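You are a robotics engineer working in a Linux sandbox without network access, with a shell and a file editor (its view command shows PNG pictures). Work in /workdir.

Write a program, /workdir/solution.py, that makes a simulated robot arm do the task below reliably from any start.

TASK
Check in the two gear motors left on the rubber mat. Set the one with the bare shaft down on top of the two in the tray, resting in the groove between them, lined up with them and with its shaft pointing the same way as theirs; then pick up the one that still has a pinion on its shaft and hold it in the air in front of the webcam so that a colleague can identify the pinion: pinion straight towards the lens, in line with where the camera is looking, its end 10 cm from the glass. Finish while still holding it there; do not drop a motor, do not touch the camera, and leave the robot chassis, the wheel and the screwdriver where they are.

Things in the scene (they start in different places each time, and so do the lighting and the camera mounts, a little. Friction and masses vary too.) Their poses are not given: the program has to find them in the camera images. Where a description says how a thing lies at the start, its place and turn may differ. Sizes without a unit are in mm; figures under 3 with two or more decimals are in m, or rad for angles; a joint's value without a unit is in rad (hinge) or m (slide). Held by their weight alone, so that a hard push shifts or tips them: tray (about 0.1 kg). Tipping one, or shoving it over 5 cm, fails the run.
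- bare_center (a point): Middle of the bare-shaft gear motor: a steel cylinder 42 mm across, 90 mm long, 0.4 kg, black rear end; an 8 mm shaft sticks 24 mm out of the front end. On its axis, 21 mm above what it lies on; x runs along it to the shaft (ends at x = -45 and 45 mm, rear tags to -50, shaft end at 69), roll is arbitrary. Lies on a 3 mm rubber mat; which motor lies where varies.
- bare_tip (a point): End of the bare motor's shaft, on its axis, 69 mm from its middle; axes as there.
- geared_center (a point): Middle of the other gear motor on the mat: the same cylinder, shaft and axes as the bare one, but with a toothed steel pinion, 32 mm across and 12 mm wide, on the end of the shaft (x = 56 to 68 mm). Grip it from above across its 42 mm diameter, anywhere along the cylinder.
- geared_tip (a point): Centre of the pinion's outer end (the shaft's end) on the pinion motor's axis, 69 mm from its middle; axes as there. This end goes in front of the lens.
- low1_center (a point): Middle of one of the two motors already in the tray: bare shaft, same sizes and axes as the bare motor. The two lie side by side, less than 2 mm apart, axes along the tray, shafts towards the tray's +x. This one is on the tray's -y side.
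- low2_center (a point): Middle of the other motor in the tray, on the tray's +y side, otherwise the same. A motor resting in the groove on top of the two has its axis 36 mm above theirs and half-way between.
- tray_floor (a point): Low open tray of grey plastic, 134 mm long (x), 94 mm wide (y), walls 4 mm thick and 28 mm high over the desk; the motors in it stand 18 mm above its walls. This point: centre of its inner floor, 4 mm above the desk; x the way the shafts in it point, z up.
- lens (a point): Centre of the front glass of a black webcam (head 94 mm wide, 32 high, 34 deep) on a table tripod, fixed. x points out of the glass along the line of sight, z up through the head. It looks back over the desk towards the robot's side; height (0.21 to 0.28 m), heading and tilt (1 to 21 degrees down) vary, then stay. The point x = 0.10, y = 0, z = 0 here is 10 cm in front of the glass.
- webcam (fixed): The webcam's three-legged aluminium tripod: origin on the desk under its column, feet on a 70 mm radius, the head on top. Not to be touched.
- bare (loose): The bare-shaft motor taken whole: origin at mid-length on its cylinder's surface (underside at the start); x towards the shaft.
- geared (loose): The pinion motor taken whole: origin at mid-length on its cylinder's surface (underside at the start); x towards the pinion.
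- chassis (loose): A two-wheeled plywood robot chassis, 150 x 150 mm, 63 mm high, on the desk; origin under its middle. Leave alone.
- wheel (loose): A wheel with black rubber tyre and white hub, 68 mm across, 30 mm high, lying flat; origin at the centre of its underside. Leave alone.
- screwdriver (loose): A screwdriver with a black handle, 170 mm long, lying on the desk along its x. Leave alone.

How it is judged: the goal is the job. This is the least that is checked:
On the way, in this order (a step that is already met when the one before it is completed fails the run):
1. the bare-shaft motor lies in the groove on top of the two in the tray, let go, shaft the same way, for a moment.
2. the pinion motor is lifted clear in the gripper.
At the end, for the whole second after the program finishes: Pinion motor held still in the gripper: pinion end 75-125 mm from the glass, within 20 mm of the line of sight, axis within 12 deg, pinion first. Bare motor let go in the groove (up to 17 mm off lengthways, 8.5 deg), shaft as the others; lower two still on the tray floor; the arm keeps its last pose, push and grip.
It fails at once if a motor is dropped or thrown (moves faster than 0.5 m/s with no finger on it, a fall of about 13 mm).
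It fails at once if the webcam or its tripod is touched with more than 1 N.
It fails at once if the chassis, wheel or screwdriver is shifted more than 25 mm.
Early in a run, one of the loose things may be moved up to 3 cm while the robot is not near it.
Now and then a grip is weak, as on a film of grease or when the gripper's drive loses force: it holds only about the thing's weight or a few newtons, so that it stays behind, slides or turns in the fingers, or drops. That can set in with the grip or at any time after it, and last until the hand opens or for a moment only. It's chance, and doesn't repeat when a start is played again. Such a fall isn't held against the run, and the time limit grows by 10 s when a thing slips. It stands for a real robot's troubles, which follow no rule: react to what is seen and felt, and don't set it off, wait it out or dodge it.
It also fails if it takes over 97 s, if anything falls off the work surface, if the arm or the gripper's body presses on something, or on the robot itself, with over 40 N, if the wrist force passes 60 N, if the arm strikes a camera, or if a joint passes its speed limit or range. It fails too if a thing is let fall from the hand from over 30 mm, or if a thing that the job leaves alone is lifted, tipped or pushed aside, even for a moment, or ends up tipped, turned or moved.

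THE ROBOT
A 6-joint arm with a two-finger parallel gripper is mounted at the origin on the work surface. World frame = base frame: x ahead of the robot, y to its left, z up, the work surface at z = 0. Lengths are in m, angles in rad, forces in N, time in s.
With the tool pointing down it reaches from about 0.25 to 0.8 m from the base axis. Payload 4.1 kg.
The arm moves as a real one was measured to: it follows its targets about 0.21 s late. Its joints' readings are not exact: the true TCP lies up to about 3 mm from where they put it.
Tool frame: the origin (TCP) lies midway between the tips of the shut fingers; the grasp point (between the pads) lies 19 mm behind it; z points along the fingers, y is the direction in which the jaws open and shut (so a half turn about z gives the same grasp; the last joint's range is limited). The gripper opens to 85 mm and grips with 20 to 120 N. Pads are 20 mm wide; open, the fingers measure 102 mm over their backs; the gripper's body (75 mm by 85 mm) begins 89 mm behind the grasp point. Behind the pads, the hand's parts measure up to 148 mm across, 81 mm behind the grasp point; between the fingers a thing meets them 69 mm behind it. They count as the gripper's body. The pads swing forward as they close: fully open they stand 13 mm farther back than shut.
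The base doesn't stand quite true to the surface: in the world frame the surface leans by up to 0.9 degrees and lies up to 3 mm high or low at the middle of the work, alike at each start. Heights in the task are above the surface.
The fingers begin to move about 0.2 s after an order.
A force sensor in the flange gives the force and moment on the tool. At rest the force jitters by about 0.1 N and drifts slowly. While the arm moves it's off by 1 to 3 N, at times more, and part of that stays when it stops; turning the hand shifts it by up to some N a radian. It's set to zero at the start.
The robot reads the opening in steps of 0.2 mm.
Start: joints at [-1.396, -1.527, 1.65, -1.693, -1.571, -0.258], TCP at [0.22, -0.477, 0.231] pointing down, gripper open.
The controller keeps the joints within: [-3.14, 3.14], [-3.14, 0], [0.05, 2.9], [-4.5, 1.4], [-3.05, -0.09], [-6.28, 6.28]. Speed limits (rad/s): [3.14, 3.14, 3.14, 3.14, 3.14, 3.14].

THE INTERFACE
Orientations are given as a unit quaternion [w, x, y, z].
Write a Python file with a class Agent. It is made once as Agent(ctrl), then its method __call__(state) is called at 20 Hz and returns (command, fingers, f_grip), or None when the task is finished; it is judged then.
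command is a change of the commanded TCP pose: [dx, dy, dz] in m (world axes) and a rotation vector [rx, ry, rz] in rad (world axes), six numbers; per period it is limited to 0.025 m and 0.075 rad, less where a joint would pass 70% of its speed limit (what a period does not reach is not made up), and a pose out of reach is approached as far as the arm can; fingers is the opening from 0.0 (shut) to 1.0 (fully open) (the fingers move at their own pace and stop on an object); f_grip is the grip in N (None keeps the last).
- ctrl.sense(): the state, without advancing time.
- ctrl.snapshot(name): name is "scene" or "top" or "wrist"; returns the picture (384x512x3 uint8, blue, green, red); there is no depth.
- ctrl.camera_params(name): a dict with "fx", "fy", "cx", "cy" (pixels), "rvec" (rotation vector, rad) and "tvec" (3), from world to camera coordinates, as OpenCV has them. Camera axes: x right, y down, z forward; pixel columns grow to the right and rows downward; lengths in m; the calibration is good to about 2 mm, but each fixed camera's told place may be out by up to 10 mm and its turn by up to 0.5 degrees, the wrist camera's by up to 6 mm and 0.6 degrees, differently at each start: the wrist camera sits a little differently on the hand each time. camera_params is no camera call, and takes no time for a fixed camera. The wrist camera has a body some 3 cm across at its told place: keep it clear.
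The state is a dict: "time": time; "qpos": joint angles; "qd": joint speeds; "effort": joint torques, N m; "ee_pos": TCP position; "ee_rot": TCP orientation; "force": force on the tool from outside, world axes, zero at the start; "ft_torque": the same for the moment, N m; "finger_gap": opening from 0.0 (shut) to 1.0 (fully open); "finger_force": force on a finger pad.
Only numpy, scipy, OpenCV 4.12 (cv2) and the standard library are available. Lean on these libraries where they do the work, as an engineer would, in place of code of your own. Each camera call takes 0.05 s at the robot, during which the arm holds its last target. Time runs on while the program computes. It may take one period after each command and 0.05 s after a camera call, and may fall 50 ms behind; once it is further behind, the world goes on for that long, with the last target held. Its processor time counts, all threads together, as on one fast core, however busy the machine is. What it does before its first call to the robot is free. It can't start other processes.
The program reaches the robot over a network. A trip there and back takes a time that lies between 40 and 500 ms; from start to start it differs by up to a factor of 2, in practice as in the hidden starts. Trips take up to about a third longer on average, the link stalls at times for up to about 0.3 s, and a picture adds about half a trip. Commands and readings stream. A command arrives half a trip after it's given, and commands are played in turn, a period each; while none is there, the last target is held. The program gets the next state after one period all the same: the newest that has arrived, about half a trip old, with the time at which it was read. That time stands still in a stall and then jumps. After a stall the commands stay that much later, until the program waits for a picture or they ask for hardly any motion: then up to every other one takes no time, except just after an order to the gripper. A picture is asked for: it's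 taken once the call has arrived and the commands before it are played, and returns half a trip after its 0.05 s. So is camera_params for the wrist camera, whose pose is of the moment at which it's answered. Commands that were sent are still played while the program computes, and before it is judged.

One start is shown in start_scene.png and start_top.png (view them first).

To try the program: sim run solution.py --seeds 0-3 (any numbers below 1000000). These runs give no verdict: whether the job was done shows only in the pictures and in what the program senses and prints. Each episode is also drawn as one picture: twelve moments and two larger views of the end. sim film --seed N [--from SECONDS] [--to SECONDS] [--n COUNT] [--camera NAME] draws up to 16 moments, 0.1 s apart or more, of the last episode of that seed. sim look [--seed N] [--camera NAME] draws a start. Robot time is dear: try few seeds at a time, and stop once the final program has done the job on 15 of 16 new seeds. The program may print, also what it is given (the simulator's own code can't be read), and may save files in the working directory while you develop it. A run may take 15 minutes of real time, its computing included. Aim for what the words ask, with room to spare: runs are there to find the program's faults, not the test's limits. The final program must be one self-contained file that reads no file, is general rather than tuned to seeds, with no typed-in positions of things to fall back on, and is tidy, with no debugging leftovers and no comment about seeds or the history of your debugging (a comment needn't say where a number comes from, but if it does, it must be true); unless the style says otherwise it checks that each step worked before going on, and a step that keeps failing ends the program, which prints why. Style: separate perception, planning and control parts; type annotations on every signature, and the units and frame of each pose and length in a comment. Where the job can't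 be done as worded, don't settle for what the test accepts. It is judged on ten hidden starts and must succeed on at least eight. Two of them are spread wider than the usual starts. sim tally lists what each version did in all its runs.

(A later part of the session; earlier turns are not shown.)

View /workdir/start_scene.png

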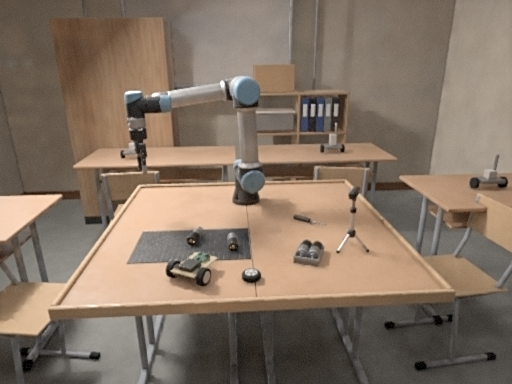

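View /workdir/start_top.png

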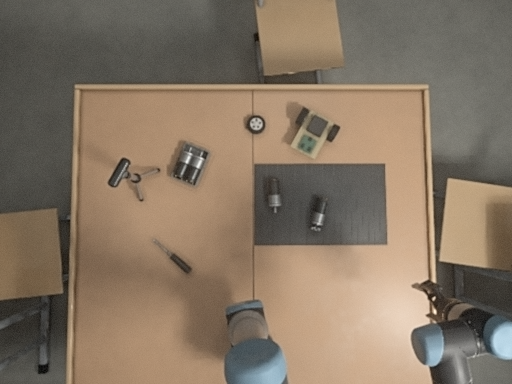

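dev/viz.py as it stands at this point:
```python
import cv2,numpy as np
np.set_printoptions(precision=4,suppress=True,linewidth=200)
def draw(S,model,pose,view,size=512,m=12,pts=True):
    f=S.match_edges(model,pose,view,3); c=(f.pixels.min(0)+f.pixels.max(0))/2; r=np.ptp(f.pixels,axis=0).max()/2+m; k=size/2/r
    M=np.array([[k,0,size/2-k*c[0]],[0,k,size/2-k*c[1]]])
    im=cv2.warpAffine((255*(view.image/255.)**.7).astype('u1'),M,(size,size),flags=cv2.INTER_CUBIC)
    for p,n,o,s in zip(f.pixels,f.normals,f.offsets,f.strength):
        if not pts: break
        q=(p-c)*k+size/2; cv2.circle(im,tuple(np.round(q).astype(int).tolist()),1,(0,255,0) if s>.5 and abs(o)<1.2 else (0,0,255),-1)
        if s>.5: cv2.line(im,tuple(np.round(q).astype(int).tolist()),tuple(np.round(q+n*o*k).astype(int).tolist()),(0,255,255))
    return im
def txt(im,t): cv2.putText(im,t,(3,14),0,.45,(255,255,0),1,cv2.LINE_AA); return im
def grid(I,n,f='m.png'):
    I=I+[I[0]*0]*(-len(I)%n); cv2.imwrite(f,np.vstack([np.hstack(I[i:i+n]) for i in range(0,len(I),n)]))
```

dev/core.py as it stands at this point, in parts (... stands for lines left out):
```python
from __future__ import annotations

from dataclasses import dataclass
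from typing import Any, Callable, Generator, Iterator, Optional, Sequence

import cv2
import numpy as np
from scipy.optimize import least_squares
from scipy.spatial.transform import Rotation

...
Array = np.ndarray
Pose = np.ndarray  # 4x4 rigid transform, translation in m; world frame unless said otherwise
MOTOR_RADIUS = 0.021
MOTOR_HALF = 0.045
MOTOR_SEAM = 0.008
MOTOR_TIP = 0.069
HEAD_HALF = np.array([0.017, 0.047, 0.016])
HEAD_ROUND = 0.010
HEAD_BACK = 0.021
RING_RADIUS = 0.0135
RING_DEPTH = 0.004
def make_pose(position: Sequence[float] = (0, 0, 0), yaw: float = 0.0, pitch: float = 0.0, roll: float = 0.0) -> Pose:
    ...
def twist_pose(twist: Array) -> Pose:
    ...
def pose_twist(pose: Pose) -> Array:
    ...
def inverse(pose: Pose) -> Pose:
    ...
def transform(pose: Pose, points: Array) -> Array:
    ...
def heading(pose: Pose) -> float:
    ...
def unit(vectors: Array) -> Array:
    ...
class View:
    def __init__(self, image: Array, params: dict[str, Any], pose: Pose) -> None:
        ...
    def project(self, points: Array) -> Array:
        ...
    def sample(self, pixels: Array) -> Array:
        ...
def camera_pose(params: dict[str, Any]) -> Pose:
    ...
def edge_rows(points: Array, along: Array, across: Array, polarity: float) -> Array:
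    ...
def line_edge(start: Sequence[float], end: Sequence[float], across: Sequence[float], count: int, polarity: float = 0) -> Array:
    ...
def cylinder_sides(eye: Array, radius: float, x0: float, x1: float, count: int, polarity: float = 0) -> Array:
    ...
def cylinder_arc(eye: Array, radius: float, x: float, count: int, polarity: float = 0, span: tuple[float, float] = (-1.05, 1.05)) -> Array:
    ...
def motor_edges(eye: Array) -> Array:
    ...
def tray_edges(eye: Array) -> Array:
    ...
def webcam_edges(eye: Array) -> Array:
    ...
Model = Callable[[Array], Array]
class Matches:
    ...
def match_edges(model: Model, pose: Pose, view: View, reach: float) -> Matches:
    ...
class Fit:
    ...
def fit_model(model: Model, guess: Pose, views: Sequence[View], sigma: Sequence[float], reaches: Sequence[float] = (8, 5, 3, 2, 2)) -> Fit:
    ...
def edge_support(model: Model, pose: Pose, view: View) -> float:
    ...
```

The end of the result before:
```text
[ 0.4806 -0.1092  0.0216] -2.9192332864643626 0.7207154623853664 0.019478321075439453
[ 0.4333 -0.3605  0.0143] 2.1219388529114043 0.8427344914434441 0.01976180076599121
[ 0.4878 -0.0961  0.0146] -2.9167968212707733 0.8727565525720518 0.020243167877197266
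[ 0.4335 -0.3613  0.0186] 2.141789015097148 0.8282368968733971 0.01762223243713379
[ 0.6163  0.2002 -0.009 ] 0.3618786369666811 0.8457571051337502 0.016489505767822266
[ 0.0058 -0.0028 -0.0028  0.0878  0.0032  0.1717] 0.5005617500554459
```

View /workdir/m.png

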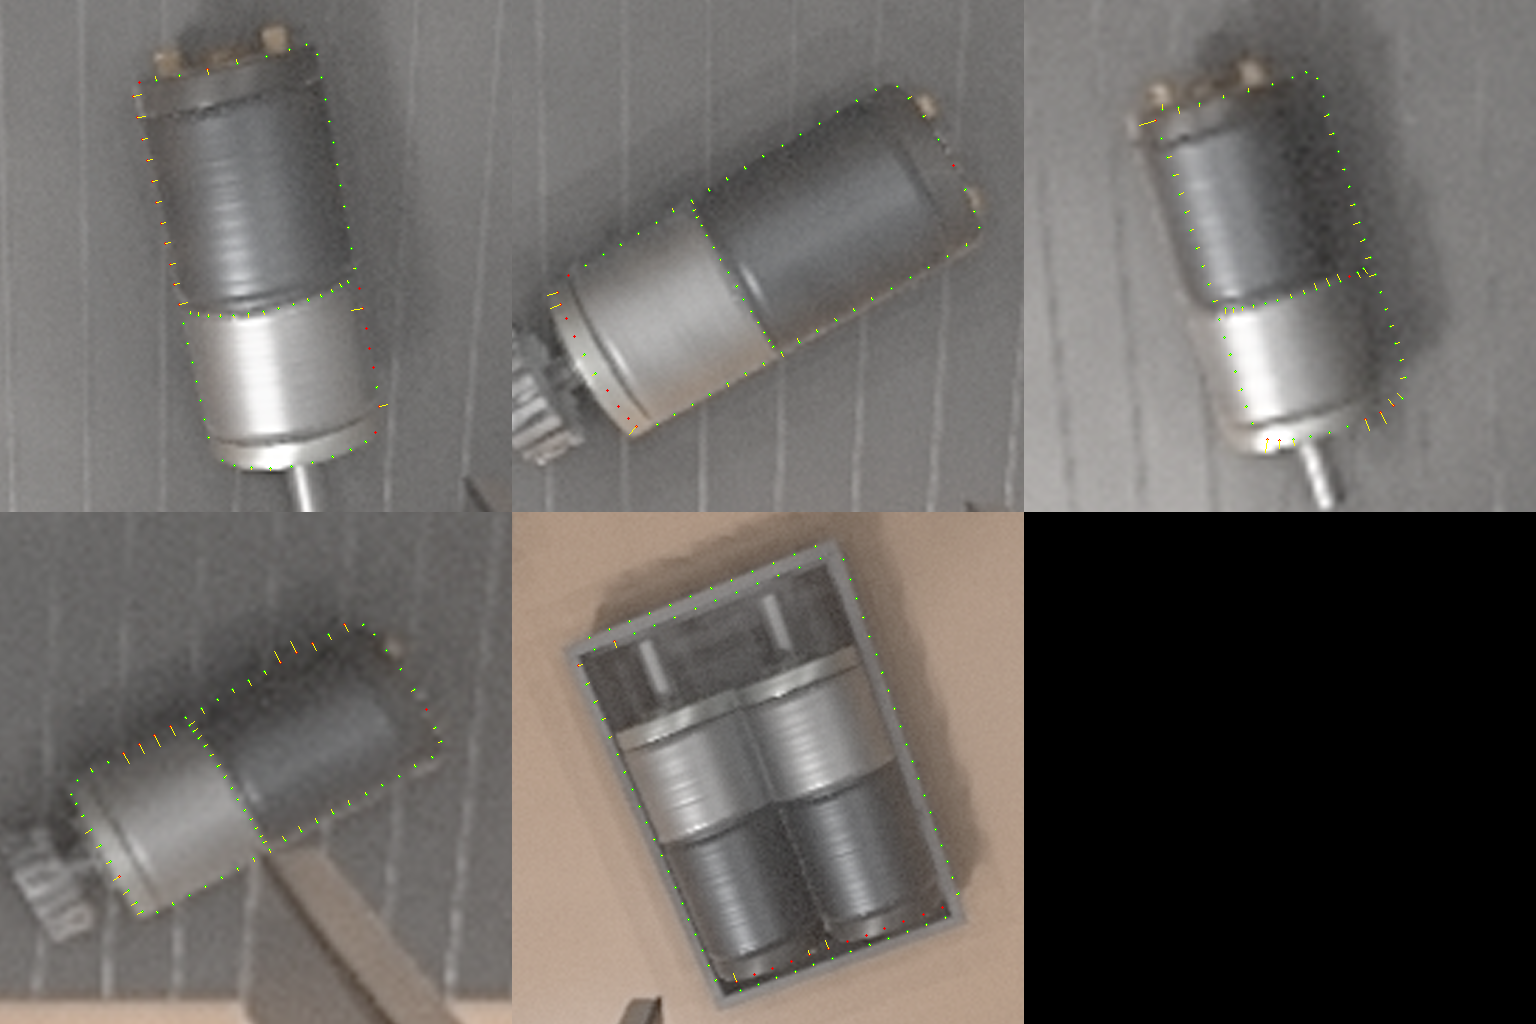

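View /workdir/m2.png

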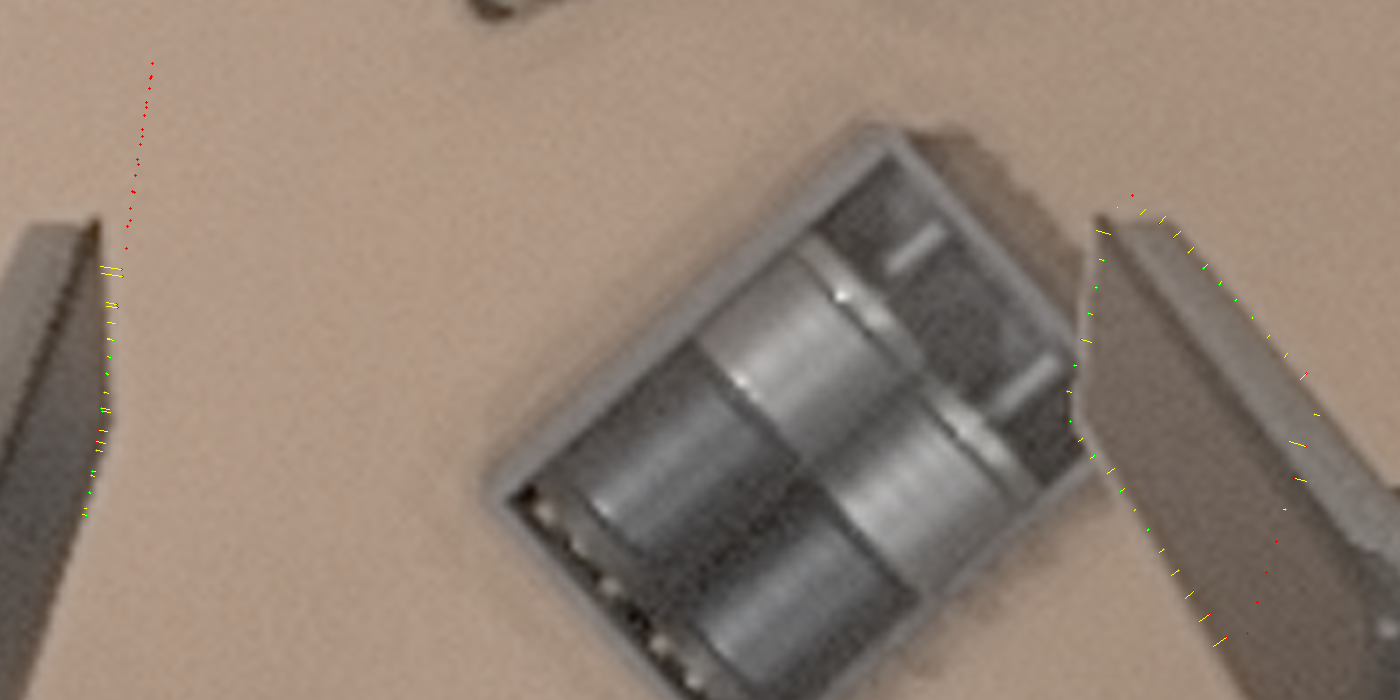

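```bash
cd /workdir; cat >> dev/core.py <<'E'


class PlanView:
    def __init__(self, view: View, height: float, centre: Sequence[float], half: Sequence[float], cell: float) -> None:
        self.height, self.cell = height, cell
        axes = [np.arange(c - h, c + h, cell) for c, h in zip(centre, half)]
        self.xy = np.dstack(np.meshgrid(*axes, indexing="ij"))
        self.pixels = view.project(np.dstack([self.xy, np.full(self.xy.shape[:2], height)]))
        self.light, self.warmth = view.sample(self.pixels).transpose(2, 0, 1)
        self.seen = np.all((self.pixels > 0) & (self.pixels < view.image.shape[1::-1]), axis=2)

    def sweep(self, field: Array, stencil: Callable[[Array, Array], Array], radius: float, yaws: Array, allowed: Array, count: int) -> list[tuple[float, Pose]]:
        offsets = np.arange(-round(radius / self.cell), round(radius / self.cell) + 1) * self.cell
        dx, dy = np.meshgrid(offsets, offsets, indexing="ij")
        scores = []
        for yaw in yaws:
            cos, sin = np.cos(yaw), np.sin(yaw)
            kernels = stencil(cos * dx + sin * dy, cos * dy - sin * dx)
            scores.append(sum(cv2.filter2D(f.astype(np.float32), -1, k.astype(np.float32)) for f, k in zip(field, kernels)))
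        best, turn = np.max(scores, axis=0), np.argmax(scores, axis=0)
        best[~(allowed & self.seen)] = -np.inf
        found = []
        for _ in range(count):
            index = np.unravel_index(np.argmax(best), best.shape)
            if np.isfinite(best[index]):
                found.append((float(best[index]), make_pose([*self.xy[index], self.height], yaws[turn[index]])))
                best[np.linalg.norm(self.xy - self.xy[index], axis=2) < 0.03] = -np.inf
        return found


def patch(x: Array, y: Array, x0: float, x1: float, half_width: float, hole: Optional[Array] = None) -> Array:
    soft = 0.003
    weight = np.clip(np.minimum(np.minimum(x - x0, x1 - x), half_width - np.abs(y)) / soft + 0.5, 0, 1)
    if hole is not None:
        weight = weight * (hole == 0)
    return weight / weight.sum()


def head_stencil(x: Array, y: Array) -> Array:
    head = patch(x, y, -0.016, 0.016, 0.045)
    return np.array([head - patch(x, y, -0.028, 0.028, 0.058, head)])


def tray_stencil(x: Array, y: Array) -> Array:
    tray = patch(x, y, -0.067, 0.067, 0.047)
    bright = patch(x, y, 0.0, 0.033, 0.04)
    return np.array([tray - patch(x, y, -0.08, 0.08, 0.06, tray),
                     0.5 * bright - 0.3 * patch(x, y, -0.055, -0.005, 0.04) - 0.2 * patch(x, y, 0.04, 0.06, 0.04)])


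def motor_stencil(x: Array, y: Array) -> Array:
    gearbox = patch(x, y, MOTOR_SEAM, MOTOR_HALF, 0.017)
    can = patch(x, y, -MOTOR_HALF, MOTOR_SEAM, MOTOR_RADIUS)
    body = patch(x, y, -MOTOR_HALF, MOTOR_HALF, MOTOR_RADIUS)
    around = patch(x, y, -0.055, 0.055, 0.032, body)
    return np.array([0.5 * (body - around), gearbox - 0.7 * can - 0.3 * around])


def greyness(plan: PlanView, desk_warmth: float) -> Array:
    return np.clip((0.8 - plan.warmth / desk_warmth) / 0.4, 0, 1)
E
cat > dev/t2.py <<'E'
import sys; sys.path.insert(0,'dev')
import core as S, pickle,time,glob
from core import *; from viz import *
D,L=pickle.load(open('d/p1.pkl','rb')); P=D[0][2]
I=[]
for s in [1,2,3,4,5,6]+list(range(10,30)):
    im=cv2.imread(f'd/top_{s}.png'); v=View(im,P,camera_pose(P)); t=time.time()
    pl=PlanView(v,.024,(.5,0),(.35,.65),.004)
    dw=np.percentile(pl.warmth,65); g=greyness(pl,dw)
    n,lab,st,_=cv2.connectedComponentsWithStats((g<.5).astype('u1')); k=1+np.argmax(st[1:,4]); 
    hull=cv2.convexHull(cv2.findNonZero((lab==k).astype('u1'))); desk=cv2.fillConvexPoly(np.zeros(g.shape,'u1'),hull,1)>0
    ok=desk&(np.linalg.norm(pl.xy,axis=2)>.27)
    op=cv2.morphologyEx(((g>.5)&ok).astype('u1'),cv2.MORPH_OPEN,np.ones((40,40),'u1')); mat=pl.xy[op>0].mean(0)
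    L0=np.where(g>.5,pl.light,np.median(pl.light[op>0]))
    tr=pl.sweep([g,L0],tray_stencil,.1,np.radians(np.arange(0,360,10)),ok,2)
    mo=pl.sweep([g,L0],motor_stencil,.065,np.radians(np.arange(0,360,15)),ok&(np.linalg.norm(pl.xy-tr[0][1][:2,3],axis=2)>.075),3)
    ph=PlanView(v,.245,(.5,0),(.3,.55),.004)
    he=ph.sweep([greyness(ph,dw)],head_stencil,.065,np.radians(np.arange(0,180,10)),np.linalg.norm(ph.xy,axis=2)>.33,2)
    print(s,round(time.time()-t,2),'%.2f'%dw,mat,*[np.array([a for a,_ in x]) for x in (tr,mo,he)])
    for l,c in((tr[:1],(0,0,255)),(mo[:2],(0,255,0)),(mo[2:],(0,255,255)),(he[:1],(255,0,0)),(he[1:],(255,255,0))):
        for _,p in l:
            a,b=v.project(transform(p,np.array([[0,0,0],[.07,0,0]]))).round().astype(int).tolist(); cv2.arrowedLine(im,a,b,c,1)
    I.append(im[60:290,60:450])
grid(I,4)
E
python3 dev/t2.py
```

View /workdir/m.png

```text
1 2.84 0.37 [ 0.5016 -0.2136] [1.0998 0.7241] [0.7905 0.7664 0.7581] [0.5953 0.5908]
2 2.6 0.37 [ 0.4974 -0.2003] [1.1261 0.7486] [0.9496 0.9191 0.9093] [0.6099 0.5659]
3 2.57 0.36 [ 0.5161 -0.2395] [1.1477 0.7456] [0.8886 0.8513 0.8418] [0.6788 0.6475]
4 2.53 0.38 [ 0.4853 -0.2295] [1.1068 0.7221] [0.834  0.8116 0.8046] [0.6483 0.6277]
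5 2.52 0.35 [ 0.5106 -0.2106] [1.1147 0.7405] [0.8843 0.864  0.8638] [0.6296 0.5957]
6 2.46 0.38 [ 0.4809 -0.1859] [0.8883 0.6869] [0.7974 0.7884 0.7874] [0.5407 0.5195]
10 2.5 0.37 [ 0.5221 -0.2034] [0.922  0.6789] [0.8232 0.8169 0.8098] [0.5795 0.5559]
11 2.49 0.38 [ 0.497  -0.2314] [1.1118 0.7801] [0.9364 0.9303 0.9123] [0.7008 0.6296]
12 2.5 0.36 [ 0.5003 -0.2144] [1.1562 0.7823] [0.7371 0.6755 0.6546] [0.6856 0.5645]
13 2.47 0.35 [ 0.5105 -0.2191] [1.0447 0.7399] [0.8175 0.8168 0.8022] [0.5573 0.548 ]
14 2.47 0.38 [ 0.5236 -0.2088] [1.1123 0.7386] [0.7998 0.7567 0.7554] [0.6102 0.5623]
15 2.51 0.36 [ 0.5214 -0.2412] [0.888  0.6425] [0.5917 0.52   0.5132] [0.6762 0.625 ]
16 2.52 0.36 [ 0.4895 -0.2429] [1.1243 0.7521] [0.7423 0.7246 0.7141] [0.5851 0.5733]
17 2.48 0.35 [ 0.5076 -0.2354] [0.9846 0.6886] [0.7294 0.7228 0.7187] [0.6778 0.6271]
18 2.47 0.37 [ 0.518  -0.2334] [1.1029 0.7677] [0.6378 0.6193 0.599 ] [0.6245 0.6216]
19 2.51 0.36 [ 0.4861 -0.2461] [1.0037 0.6777] [0.7112 0.6628 0.6283] [0.5878 0.5355]
20 2.49 0.36 [ 0.5166 -0.1951] [1.1787 0.8158] [0.8817 0.8555 0.8296] [0.5773 0.5446]
21 2.63 0.37 [ 0.4987 -0.1976] [0.8606 0.6501] [0.8167 0.8049 0.7977] [0.5391 0.5293]
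22 2.57 0.36 [ 0.5136 -0.2283] [1.0355 0.7306] [0.8937 0.8645 0.8472] [0.6273 0.6134]
23 2.75 0.37 [ 0.5171 -0.2143] [1.1162 0.7115] [0.737  0.6919 0.6893] [0.7439 0.6325]
24 3.03 0.36 [ 0.4902 -0.2339] [1.1274 0.7964] [0.9075 0.885  0.8848] [0.6728 0.6635]
25 2.93 0.36 [ 0.529  -0.2171] [0.9621 0.6678] [0.7013 0.6366 0.6351] [0.678  0.5355]
26 2.57 0.36 [ 0.5068 -0.2222] [0.9914 0.7213] [0.8427 0.8148 0.8083] [0.6307 0.6156]
27 2.77 0.37 [ 0.5163 -0.2282] [1.1942 0.7825] [0.9299 0.8633 0.8476] [0.6108 0.6051]
28 2.62 0.36 [ 0.4881 -0.2341] [1.2137 0.7949] [0.8293 0.7992 0.7487] [0.6642 0.6436]
29 2.71 0.37 [ 0.5471 -0.1374] [1.1476 0.7824] [0.896  0.8691 0.8648] [0.7113 0.5767]
```

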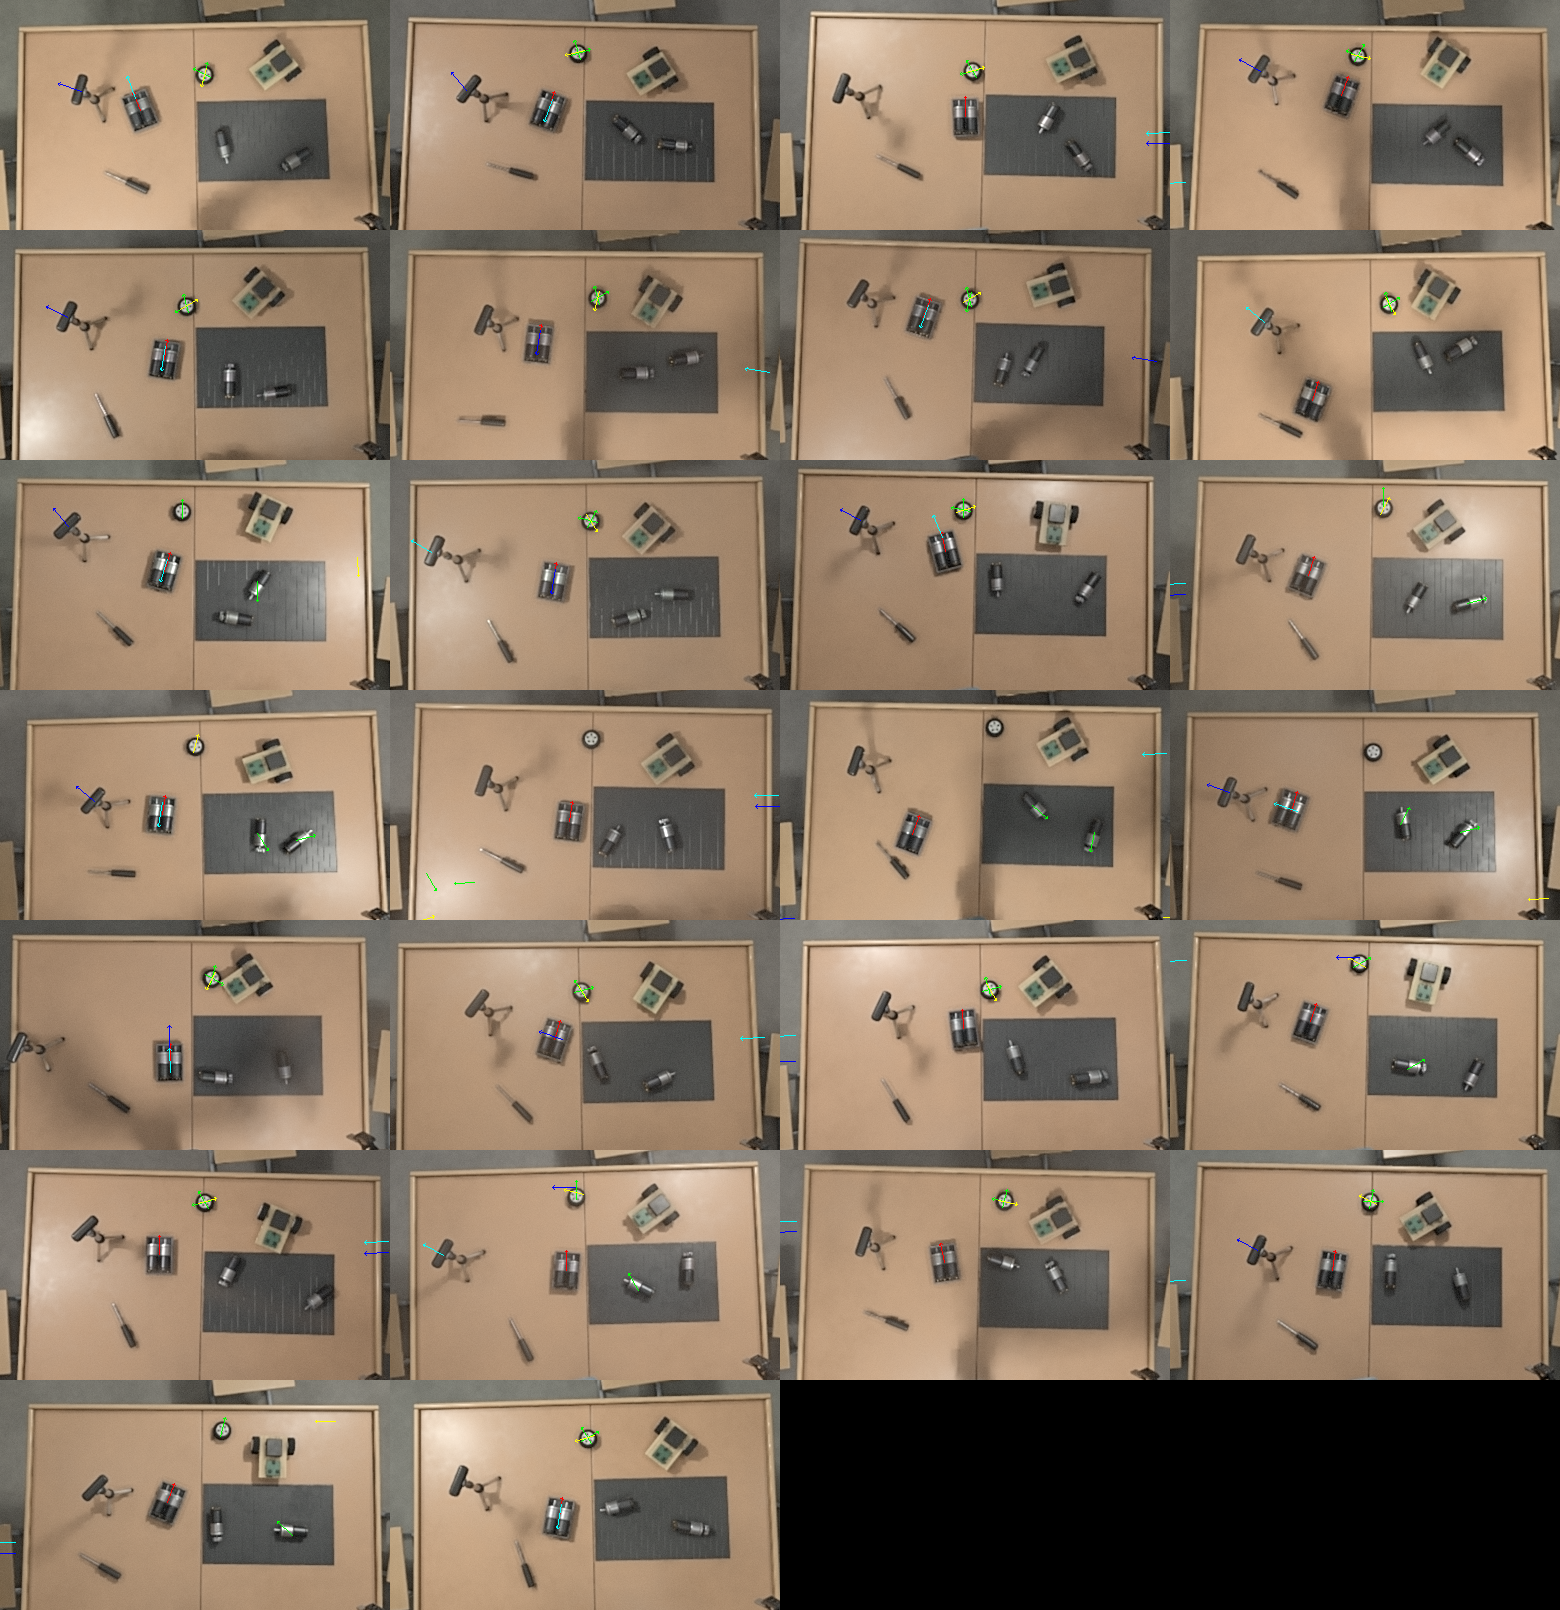

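```bash
cd /workdir; python3 - <<'E'
s=open('dev/core.py').read()
s=s[:s.index('class PlanView')]
s+='''Probe = Callable[[str, Sequence[float], Sequence[float]], Array]


class PlanView:
    def __init__(self, view: View, height: float, centre: Sequence[float], half: Sequence[float], desk_warmth: float, cell: float = 0.004) -> None:
        self.height, self.cell = height, cell
        axes = [np.arange(c - h, c + h, cell) for c, h in zip(centre, half)]
        self.xy = np.dstack(np.meshgrid(*axes, indexing="ij"))
        pixels = view.project(np.dstack([self.xy, np.full(self.xy.shape[:2], height)]))
        self.seen = np.all((pixels > 0) & (pixels < view.image.shape[1::-1]), axis=2)
        light, warmth = cv2.split(cv2.GaussianBlur(view.sample(pixels), (0, 0), 0.002 / cell))
        self.fields = {"light": light, "grey": np.clip((0.85 - warmth / desk_warmth) / 0.35, 0, 1).astype(np.float32)}

    def sweep(self, score: Callable[[Probe], Array], yaws: Array, allowed: Array, count: int) -> list[tuple[float, Pose]]:
        margin = round(0.11 / self.cell)
        padded = {name: np.pad(field, margin, mode="edge") for name, field in self.fields.items()}
        rows, columns = self.seen.shape

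        def probe(yaw: float, name: str, xs: Sequence[float], ys: Sequence[float]) -> Array:
            spots = np.add.outer(xs, 1j * np.array(ys)) * np.exp(1j * yaw) / (1000 * self.cell) + margin * (1 + 1j)
            return np.array([[padded[name][int(s.real):, int(s.imag):][:rows, :columns] for s in line] for line in spots.round()])

        scores = np.array([score(partial(probe, yaw)) for yaw in yaws])
        best, turn = np.where(allowed & self.seen, scores.max(axis=0), -np.inf), scores.argmax(axis=0)
        found = []
        while len(found) < count and np.isfinite(best.max()):
            index = np.unravel_index(np.argmax(best), best.shape)
            found.append((float(best[index]), make_pose([*self.xy[index], self.height], yaws[turn[index]])))
            best[np.linalg.norm(self.xy - self.xy[index], axis=2) < 0.03] = -np.inf
        return found


def head_score(probe: Probe) -> Array:
    inside = probe("light", (-9, 9), (-36, -12, 12, 36)).max(axis=(0, 1))
    flanks = probe("light", (-25, 25), (-36, -22, 22, 36)).mean(axis=1)
    ends = probe("light", (-8, 8), (-56, 56)).mean(axis=0)
    return 0.7 * flanks.min(axis=0) + 0.3 * ends.mean(axis=0) - inside


def tray_score(probe: Probe) -> Array:
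    inside = probe("grey", (-58, 0, 58), (-40, 0, 40)).mean(axis=(0, 1))
    flanks = probe("grey", (-55, 0, 55), (-55, 55)).mean(axis=(0, 1))
    ends = probe("grey", (-75, 75), (-35, 35)).mean(axis=(0, 1))
    light = probe("light", (-40, -15, 8, 24), (-21, 21)).mean(axis=1)
    return inside - 0.5 * (flanks + ends) + 0.25 * (light[2] + light[3] - light[0] - light[1])


def motor_score(probe: Probe) -> Array:
    strips = (-30, -14, -7, 0, 7, 14, 30)
    seam = probe("light", (14, 24, 35), strips).min(axis=0) - probe("light", (-32, -15, 2), strips).max(axis=0)
    beside = np.maximum(seam[[0, -1]], 0).mean(axis=0)
    return (seam[1:-1].mean(axis=0) - beside) * probe("grey", (-30, 16, 35), (0,)).min(axis=(0, 1))
'''
s=s.replace("from typing","from functools import partial\nfrom typing")
open('dev/core.py','w').write(s)
s=open('dev/t2.py').read()
a=s.index("    pl=PlanView"); b=s.index("    print(s,")
s=s[:a]+'''    dw=np.percentile(v.channels[100:300,100:400,1],65); pl=PlanView(v,.024,(.5,0),(.35,.65),dw); g=pl.fields['grey']
    n,lab,st,_=cv2.connectedComponentsWithStats((g<.5).astype('u1')); k=1+np.argmax(st[1:,4]); 
    hull=cv2.convexHull(cv2.findNonZero((lab==k).astype('u1'))); desk=cv2.fillConvexPoly(np.zeros(g.shape,'u1'),hull,1)>0
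    ok=desk&(np.linalg.norm(pl.xy,axis=2)>.27)
    op=cv2.morphologyEx(((g>.5)&ok).astype('u1'),cv2.MORPH_OPEN,np.ones((40,40),'u1')); mat=pl.xy[op>0].mean(0)
    tr=pl.sweep(tray_score,np.radians(np.arange(0,360,10)),ok,2)
    mo=pl.sweep(motor_score,np.radians(np.arange(0,360,15)),ok&(np.linalg.norm(pl.xy-tr[0][1][:2,3],axis=2)>.075),3)
    ph=PlanView(v,.245,(.5,0),(.3,.55),dw)
    he=ph.sweep(head_score,np.radians(np.arange(0,180,10)),np.linalg.norm(ph.xy,axis=2)>.33,2)
'''+s[b:]
open('dev/t2.py','w').write(s)
E
python3 dev/t2.py
```

View /workdir/m.png

```text
1 1.23 0.37 [ 0.5   -0.214] [1.1936 0.8196] [0.427  0.3649 0.295 ] [0.6259 0.4181]
2 0.2 0.37 [ 0.4974 -0.2012] [1.2527 0.8309] [0.5664 0.4386 0.3839] [0.5147 0.3108]
3 0.22 0.36 [ 0.5162 -0.2396] [1.2496 0.7226] [0.5345 0.4753 0.4012] [0.5786 0.2316]
4 0.2 0.38 [ 0.485  -0.2294] [1.2622 0.7794] [0.495  0.4864 0.3597] [0.5449 0.3535]
5 0.9 0.35 [ 0.4669 -0.0393] [1.3106 0.7869] [0.5283 0.5058 0.4561] [0.6443 0.3689]
6 0.62 0.38 [ 0.4936 -0.2112] [1.0665 0.6396] [0.578  0.5325 0.3501] [0.5279 0.2495]
10 0.36 0.37 [ 0.5219 -0.2035] [1.0108 0.8165] [0.4233 0.3874 0.3404] [0.5398 0.3299]
11 0.19 0.38 [ 0.4959 -0.232 ] [1.1752 0.8307] [0.5925 0.5167 0.5131] [0.3841 0.3649]
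12 0.24 0.36 [ 0.5068 -0.2614] [1.294  0.7711] [0.6074 0.507  0.4939] [0.5901 0.4887]
13 0.2 0.35 [ 0.5115 -0.2194] [1.1498 0.6472] [0.5026 0.4701 0.2905] [0.3029 0.2641]
14 0.19 0.38 [ 0.5234 -0.2077] [1.3258 0.804 ] [0.5082 0.4311 0.3755] [0.6436 0.3583]
15 0.18 0.37 [ 0.5352 -0.2511] [1.1469 0.6473] [0.4765 0.447  0.4384] [0.4341 0.1987]
16 0.2 0.37 [ 0.4662 -0.2845] [1.3153 0.7371] [0.5423 0.4476 0.4388] [0.4567 0.2667]
17 0.27 0.35 [ 0.4655 -0.0882] [1.1169 0.7154] [0.4602 0.3671 0.3302] [0.4913 0.2232]
18 0.25 0.37 [ 0.5181 -0.2336] [1.1997 0.7974] [0.553  0.5079 0.4978] [0.6594 0.3758]
19 0.19 0.37 [ 0.4789 -0.2671] [1.1343 0.7659] [0.5294 0.5168 0.4828] [0.5817 0.4075]
20 0.18 0.36 [ 0.5165 -0.1947] [1.2522 0.7142] [0.4633 0.4137 0.408 ] [0.2767 0.2565]
21 0.18 0.37 [ 0.4964 -0.1964] [1.0598 0.7767] [0.3979 0.3975 0.2683] [0.4744 0.3976]
22 0.19 0.35 [ 0.5043 -0.2402] [1.1159 0.784 ] [0.5196 0.5067 0.3424] [0.5322 0.2353]
23 0.19 0.37 [ 0.5172 -0.2134] [1.2664 0.8021] [0.5283 0.4655 0.4421] [0.6132 0.2393]
24 0.2 0.36 [ 0.49   -0.2323] [1.2791 0.7434] [0.6431 0.6368 0.4254] [0.4254 0.3388]
25 0.2 0.36 [ 0.5303 -0.2178] [1.0729 0.6192] [0.4387 0.3911 0.2871] [0.5544 0.2609]
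26 0.23 0.36 [ 0.5068 -0.222 ] [1.0799 0.7464] [0.4312 0.4108 0.3919] [0.5348 0.3573]
27 0.2 0.36 [ 0.5167 -0.2296] [1.3333 0.8131] [0.6132 0.6088 0.4202] [0.652  0.2593]
28 0.2 0.36 [ 0.4882 -0.2344] [1.4053 0.8519] [0.6149 0.6107 0.5558] [0.6056 0.2688]
29 0.2 0.37 [ 0.5576 -0.1065] [1.2701 0.761 ] [0.569  0.4846 0.4758] [0.6321 0.2543]
```

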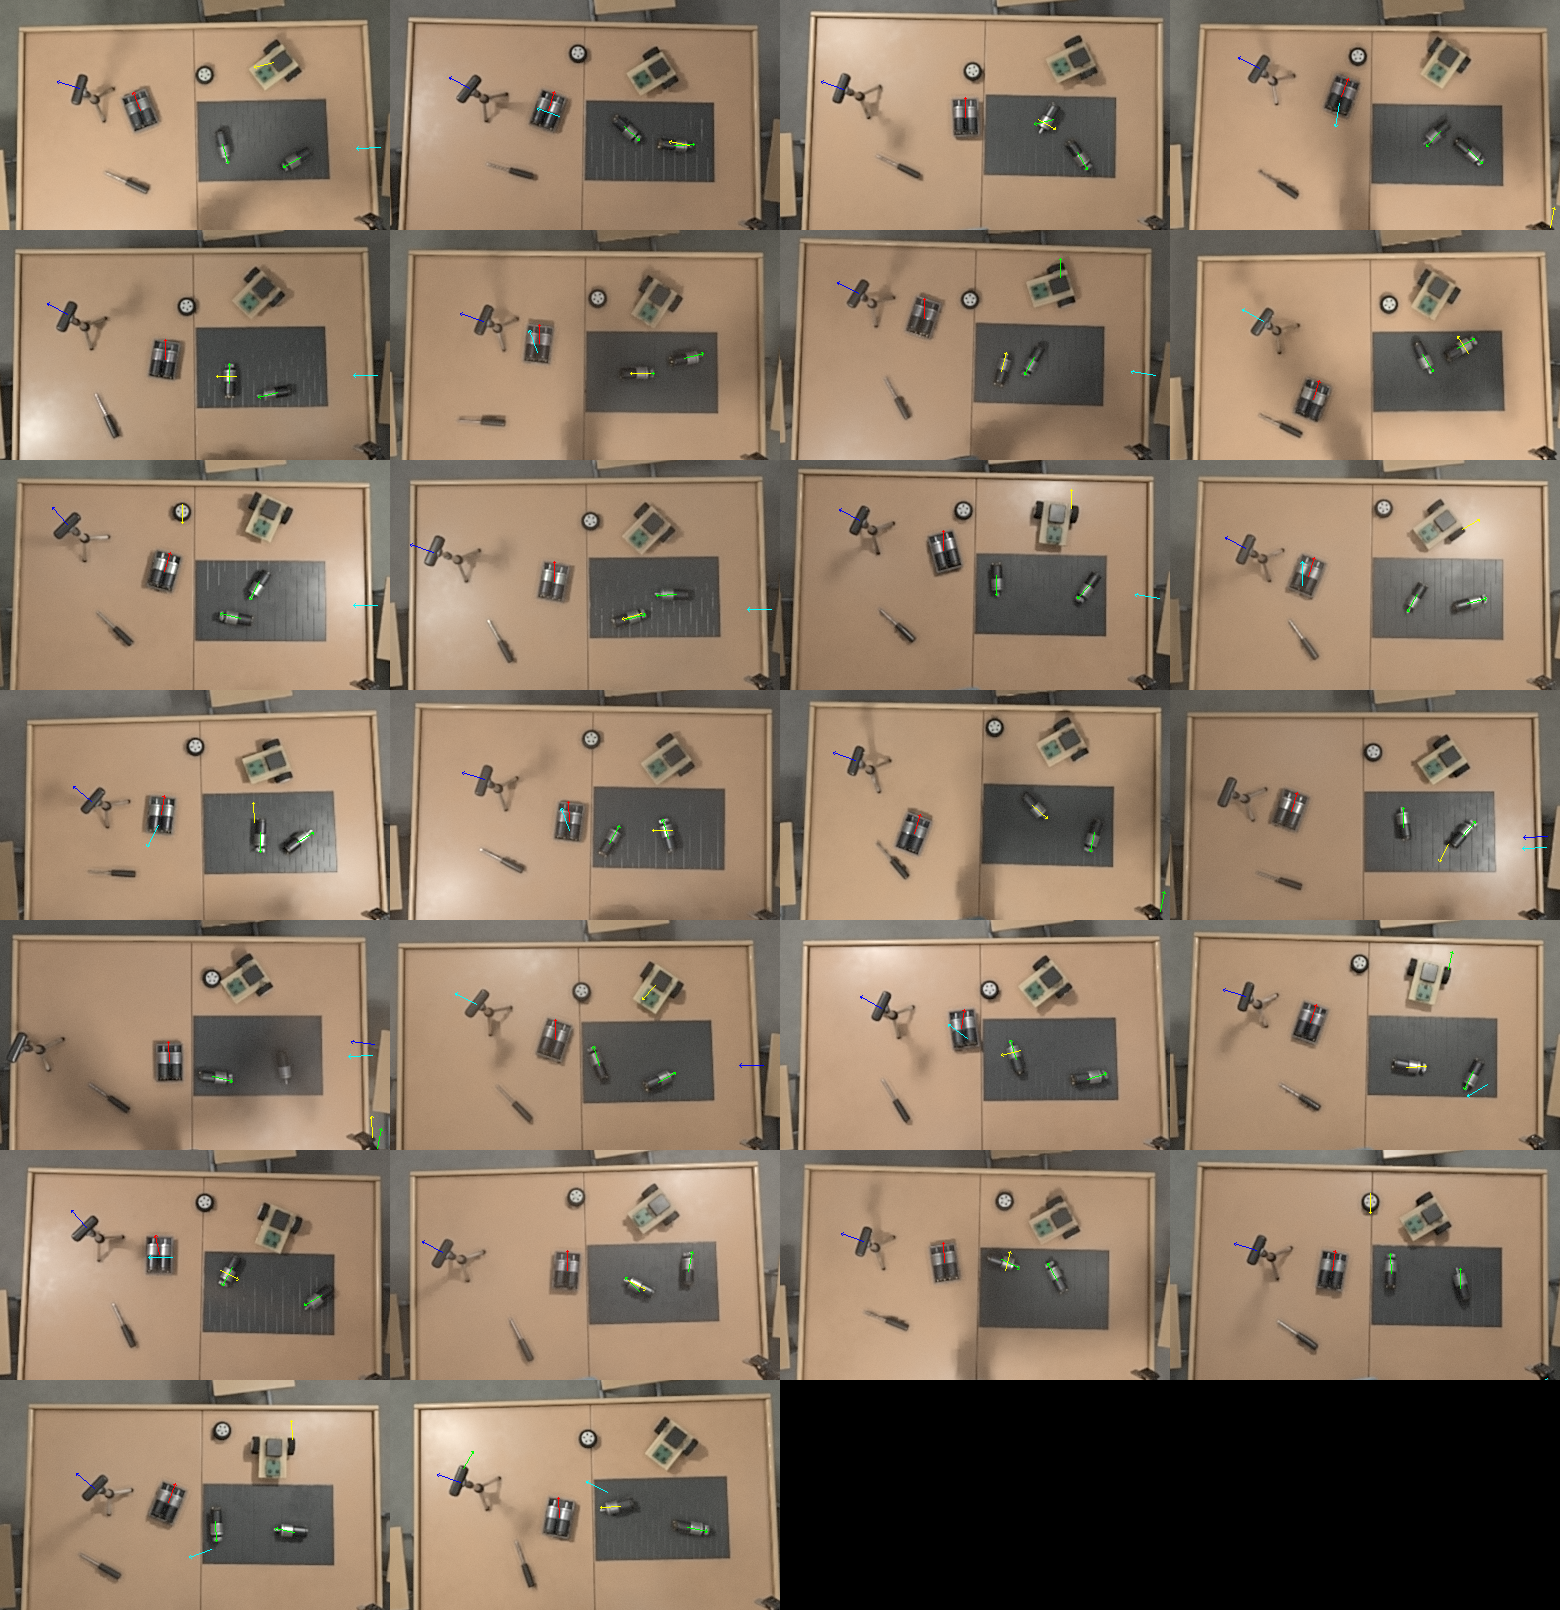

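```bash
cd /workdir; cat > dev/mid.py <<'E'


@dataclass
class Layout:
    desk_warmth: float
    desk: Array
    mat: Array
    tray: Pose
    heads: list[Pose]


def largest_blob(mask: Array, opening: int) -> Array:
    opened = cv2.morphologyEx(mask.astype(np.uint8), cv2.MORPH_OPEN, np.ones((opening, opening), np.uint8))
    count, labels, stats, _ = cv2.connectedComponentsWithStats(opened)
    return labels == 1 + np.argmax(stats[1:, cv2.CC_STAT_AREA])


def convex_fill(mask: Array) -> Array:
    hull = cv2.convexHull(cv2.findNonZero(mask.astype(np.uint8)))
    return cv2.fillConvexPoly(np.zeros(mask.shape, np.uint8), hull, 1) > 0


def read_layout(top: View) -> Layout:
    centre, half = (0.5, 0.0), (0.35, 0.65)
    desk_warmth = float(np.percentile(PlanView(top, 0.0, centre, half, 1.0).fields["warmth"], 70))
    plan = PlanView(top, 0.024, centre, half, desk_warmth)
    light, grey = plan.fields["light"], plan.fields["grey"]
    desk = convex_fill(largest_blob(grey < 0.5, 7)) & (np.linalg.norm(plan.xy, axis=2) > 0.27)
    mat = largest_blob(desk & (grey > 0.5) & (light < np.median(light[desk]) - 0.1), 15)
    middle = np.array(cv2.minAreaRect(plan.xy[mat].astype(np.float32))[0])
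    tray = plan.sweep(tray_score, np.radians(np.arange(0, 360, 10)), desk, 1)[0][1]
    tray[2, 3] = 0.004
    hubs = PlanView(top, 0.075, centre, half, desk_warmth).fields["light"]
    hubs = cv2.dilate(cv2.morphologyEx(hubs, cv2.MORPH_BLACKHAT, np.ones((13, 13))), np.ones((9, 9)))
    free = cv2.erode((desk & ~mat).astype(np.uint8), np.ones((13, 13))) > 0
    free &= np.linalg.norm(plan.xy - tray[:2, 3], axis=2) > 0.08
    high = PlanView(top, 0.245, centre, half, desk_warmth)
    found = high.sweep(lambda probe: head_score(probe) + 0.5 * np.minimum(hubs, 0.5), np.radians(np.arange(0, 180, 10)), free, 3)
    heads = []
    for _, head in found:
        if head[:2, 0] @ (middle / 2 - head[:2, 3]) < 0:
            head = head @ make_pose(yaw=np.pi)
        heads.append(head @ make_pose(pitch=np.radians(11)) @ make_pose((HEAD_BACK, 0, 0)))
    return Layout(desk_warmth, plan.xy[desk], middle, tray, heads), [s for s,_ in found]
E
sed -i 's/self.fields = {"light": light, /self.fields = {"light": light, "warmth": warmth, /' dev/core.py
cat dev/core.py dev/mid.py > dev/c2.py
cat > dev/t3.py <<'E'
import sys; sys.path.insert(0,'dev')
import c2 as S, pickle,time,glob
from c2 import *; from viz import *
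D,L=pickle.load(open('d/p1.pkl','rb')); P=D[0][2]
for s in [1,2,3,4,5,6]+list(range(10,30)):
    im=cv2.imread(f'd/top_{s}.png'); v=View(im,P,camera_pose(P)); l,sc=read_layout(v)
    print(s,l.mat,l.tray[:2,3],round(heading(l.tray),2),l.heads[0][:2,3],round(heading(l.heads[0]),2),np.array(sc),np.linalg.norm(l.tray[:2,3]-l.heads[0][:2,3]).round(3))
E
python3 dev/t3.py
cat > dev/col.py <<'E'
import pickle,os,glob
def tool(p,yaw,tilt=0): return make_pose(p,yaw,-tilt,np.pi)
class Agent:
    def __init__(s,c):
        s.c=c; s.st=c.sense(); s.x=np.r_[s.st['ee_pos'],heading(s.T()),0]; s.g=s.run(); s.f=1.; s.D=[]
    def T(s):
        T=np.eye(4); T[:3,:3]=Rotation.from_quat(s.st['ee_rot'],scalar_first=True).as_matrix(); T[:3,3]=s.st['ee_pos']; return T
    def __call__(s,st):
        s.st=st; c=next(s.g,None)
        return None if c is None else (c,s.f,80)
    def move(s,x,wait=True):
        x=np.array(x); d=x-s.x; n=int(max(np.linalg.norm(d[:3])/.45,np.linalg.norm(d[3:])/1.4)*1.57/.05)+4; x0=s.x
        for u in (1-np.cos(np.linspace(0,np.pi,n+1)[1:]))/2:
            y=x0+u*d; A,B=tool(s.x[:3],*s.x[3:]),tool(y[:3],*y[3:]); c=np.r_[y[:3]-s.x[:3],Rotation.from_matrix(B[:3,:3]@A[:3,:3].T).as_rotvec()]; s.x=y; yield c
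        for i in range(10*wait): yield np.zeros(6)
    def snap(s,tag):
        im=s.c.snapshot('wrist'); s.st=s.c.sense(); s.D.append((tag,im,s.T())); print(tag,round(s.st['time'],1),(s.T()[:3,3]-s.x[:3]).round(4),s.st['qpos'].round(2)); return View(im,s.P,s.T()@s.M)
    def look(s,t,yaw,tilt,d,up=0):
        R=tool((0,0,0),yaw,tilt)[:3,:3]; return np.r_[t-R@transform(s.M,d*unit(np.array([0,-up,1]))),yaw,tilt]
    def run(s):
        P=s.c.camera_params('top'); top=s.c.snapshot('top'); l,_=read_layout(View(top,P,camera_pose(P)))
        s.P=s.c.camera_params('wrist'); s.M=inverse(s.T())@camera_pose(s.P); s.snap('start')
        yield from s.move(s.look(np.r_[l.mat,0],0,0,.48,.2)); v=s.snap('survey')
        pl=PlanView(v,.024,l.mat,(.14,.22),l.desk_warmth,.003); c=pl.sweep(motor_score,np.radians(np.arange(0,360,10)),True,8)
        mo=[c[0][1],next(p for _,p in c if np.linalg.norm(p[:3,3]-c[0][1][:3,3])>.07)]
        for m in mo:
            yield from s.move(np.r_[m[:2,3],.1,heading(m),0]); s.snap('motor')
        yield from s.move(np.r_[l.mat[0],l.mat[1]+.15,.15,0,0],False)
        t=l.tray; h=l.heads[0]; w=h[:3,3]; a=heading(h)+np.pi; a=(a+np.pi)%(2*np.pi)-np.pi
        yield from s.move(np.r_[t[:2,3]-[0,.02],.11,heading(t),0]); s.snap('tray')
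        yield from s.move(np.r_[t[:2,3]-[0,.12],.35,.5,0],False)
        for da,tilt,d,up in [(0,.1,.29,.25),(0,.55,.25,.3),(0,.9,.24,.3),(0,1.15,.24,.3),(.5,.8,.25,.3),(-.6,.8,.25,.3)]:
            yield from s.move(s.look(w,a+da,tilt,d,up)); s.snap('cam')
        n=len(glob.glob('/workdir/d/c*.pkl')); pickle.dump((s.D,s.P,s.M,top,P,mo,t,h,l.desk_warmth),open(f'/workdir/d/c{n}.pkl','wb'))
E
cat dev/c2.py dev/col.py > dev/p2.py
```

```text
1 [ 0.496 -0.218] [0.61 0.21] 0.35 [0.6469 0.3386] -1.92 [0.8607 0.5513 0.5048] 0.134
2 [ 0.4926 -0.2059] [0.61  0.146] -0.35 [0.354  0.5534] -1.57 [0.8232 0.7837 0.7021] 0.481
3 [ 0.5122 -0.2445] [0.586 0.05 ] 0.0 [0.6469 0.3866] -1.92 [0.8206 0.5187 0.4647] 0.342
4 [ 0.4817 -0.2341] [0.658 0.098] -0.35 [0.6997 0.3121] -2.09 [0.7761 0.7316 0.4561] 0.218
5 [ 0.5074 -0.2144] [0.542 0.122] 0.0 [0.6517 0.3761] -2.09 [0.8954 0.8233 0.7549] 0.277
6 [ 0.492 -0.214] [0.598 0.178] 0.0 [0.6389 0.2946] -1.92 [0.764  0.6221 0.4226] 0.124
10 [ 0.5172 -0.2064] [0.69  0.194] 0.0 [0.7197 0.3441] -2.09 [0.8492 0.5678 0.5569] 0.153
11 [ 0.492 -0.236] [0.402 0.202] -0.35 [ 0.2077 -0.4961] 2.09 [0.7276 0.6037 0.4856] 0.725
12 [ 0.496 -0.172] [0.606 0.126] -0.35 [0.7062 0.3807] -2.44 [0.8479 0.4845 0.4738] 0.274
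13 [ 0.506 -0.222] [0.57 0.13] 0.0 [0.6397 0.4441] -2.09 [0.5506 0.5239 0.5022] 0.322
14 [ 0.5169 -0.2136] [0.682 0.126] 0.0 [0.7277 0.3401] -2.09 [0.9238 0.4751 0.4422] 0.219
15 [ 0.5024 -0.237 ] [0.59  0.218] -0.35 [0.6397 0.3521] -2.09 [0.7039 0.3596 0.3398] 0.143
16 [ 0.488 -0.24 ] [0.558 0.138] -0.17 [0.5687 0.3062] -2.27 [0.698  0.4969 0.4969] 0.169
17 [ 0.5025 -0.2389] [0.534 0.074] 0.0 [0.6389 0.2946] -1.92 [0.733  0.5351 0.5019] 0.244
18 [ 0.5152 -0.2374] [0.494 0.234] -0.35 [0.6989 0.3506] -1.92 [0.8968 0.8652 0.4635] 0.236
19 [ 0.494 -0.2  ] [0.574 0.278] -0.35 [0.6029 0.4026] -1.92 [0.647  0.5875 0.5107] 0.128
20 [ 0.516 -0.2  ] [0.498 0.11 ] 0.0 [ 0.2237 -0.4561] 2.09 [0.4661 0.4537 0.4325] 0.629
21 [ 0.494 -0.2  ] [0.578 0.122] 0.0 [0.6487 0.3222] -2.27 [0.6599 0.487  0.4728] 0.212
22 [ 0.5    -0.2436] [0.614 0.066] -0.17 [0.6437 0.2761] -2.09 [0.7418 0.4339 0.4184] 0.212
23 [ 0.5099 -0.2194] [0.638 0.21 ] -0.35 [0.6789 0.3506] -1.92 [0.9457 0.4381 0.4356] 0.146
24 [ 0.4861 -0.2379] [0.63  0.142] 0.17 [0.6647 0.3262] -2.27 [0.7395 0.6651 0.5408] 0.187
25 [ 0.524 -0.22 ] [0.574 0.078] 0.0 [0.5997 0.4201] -2.09 [0.818  0.4067 0.3747] 0.343
26 [ 0.5031 -0.2258] [0.602 0.126] 0.0 [0.6389 0.3266] -1.92 [0.7816 0.6432 0.4688] 0.204
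27 [ 0.5128 -0.2326] [0.574 0.134] -0.17 [0.6077 0.3201] -2.09 [0.88   0.4148 0.4128] 0.189
28 [ 0.4828 -0.2382] [0.566 0.11 ] -0.35 [0.5807 0.2942] -2.27 [0.8163 0.4365 0.4007] 0.185
29 [ 0.502 -0.25 ] [0.514 0.11 ] 0.0 [0.5997 0.3721] -2.09 [0.8721 0.5091 0.4647] 0.276
```

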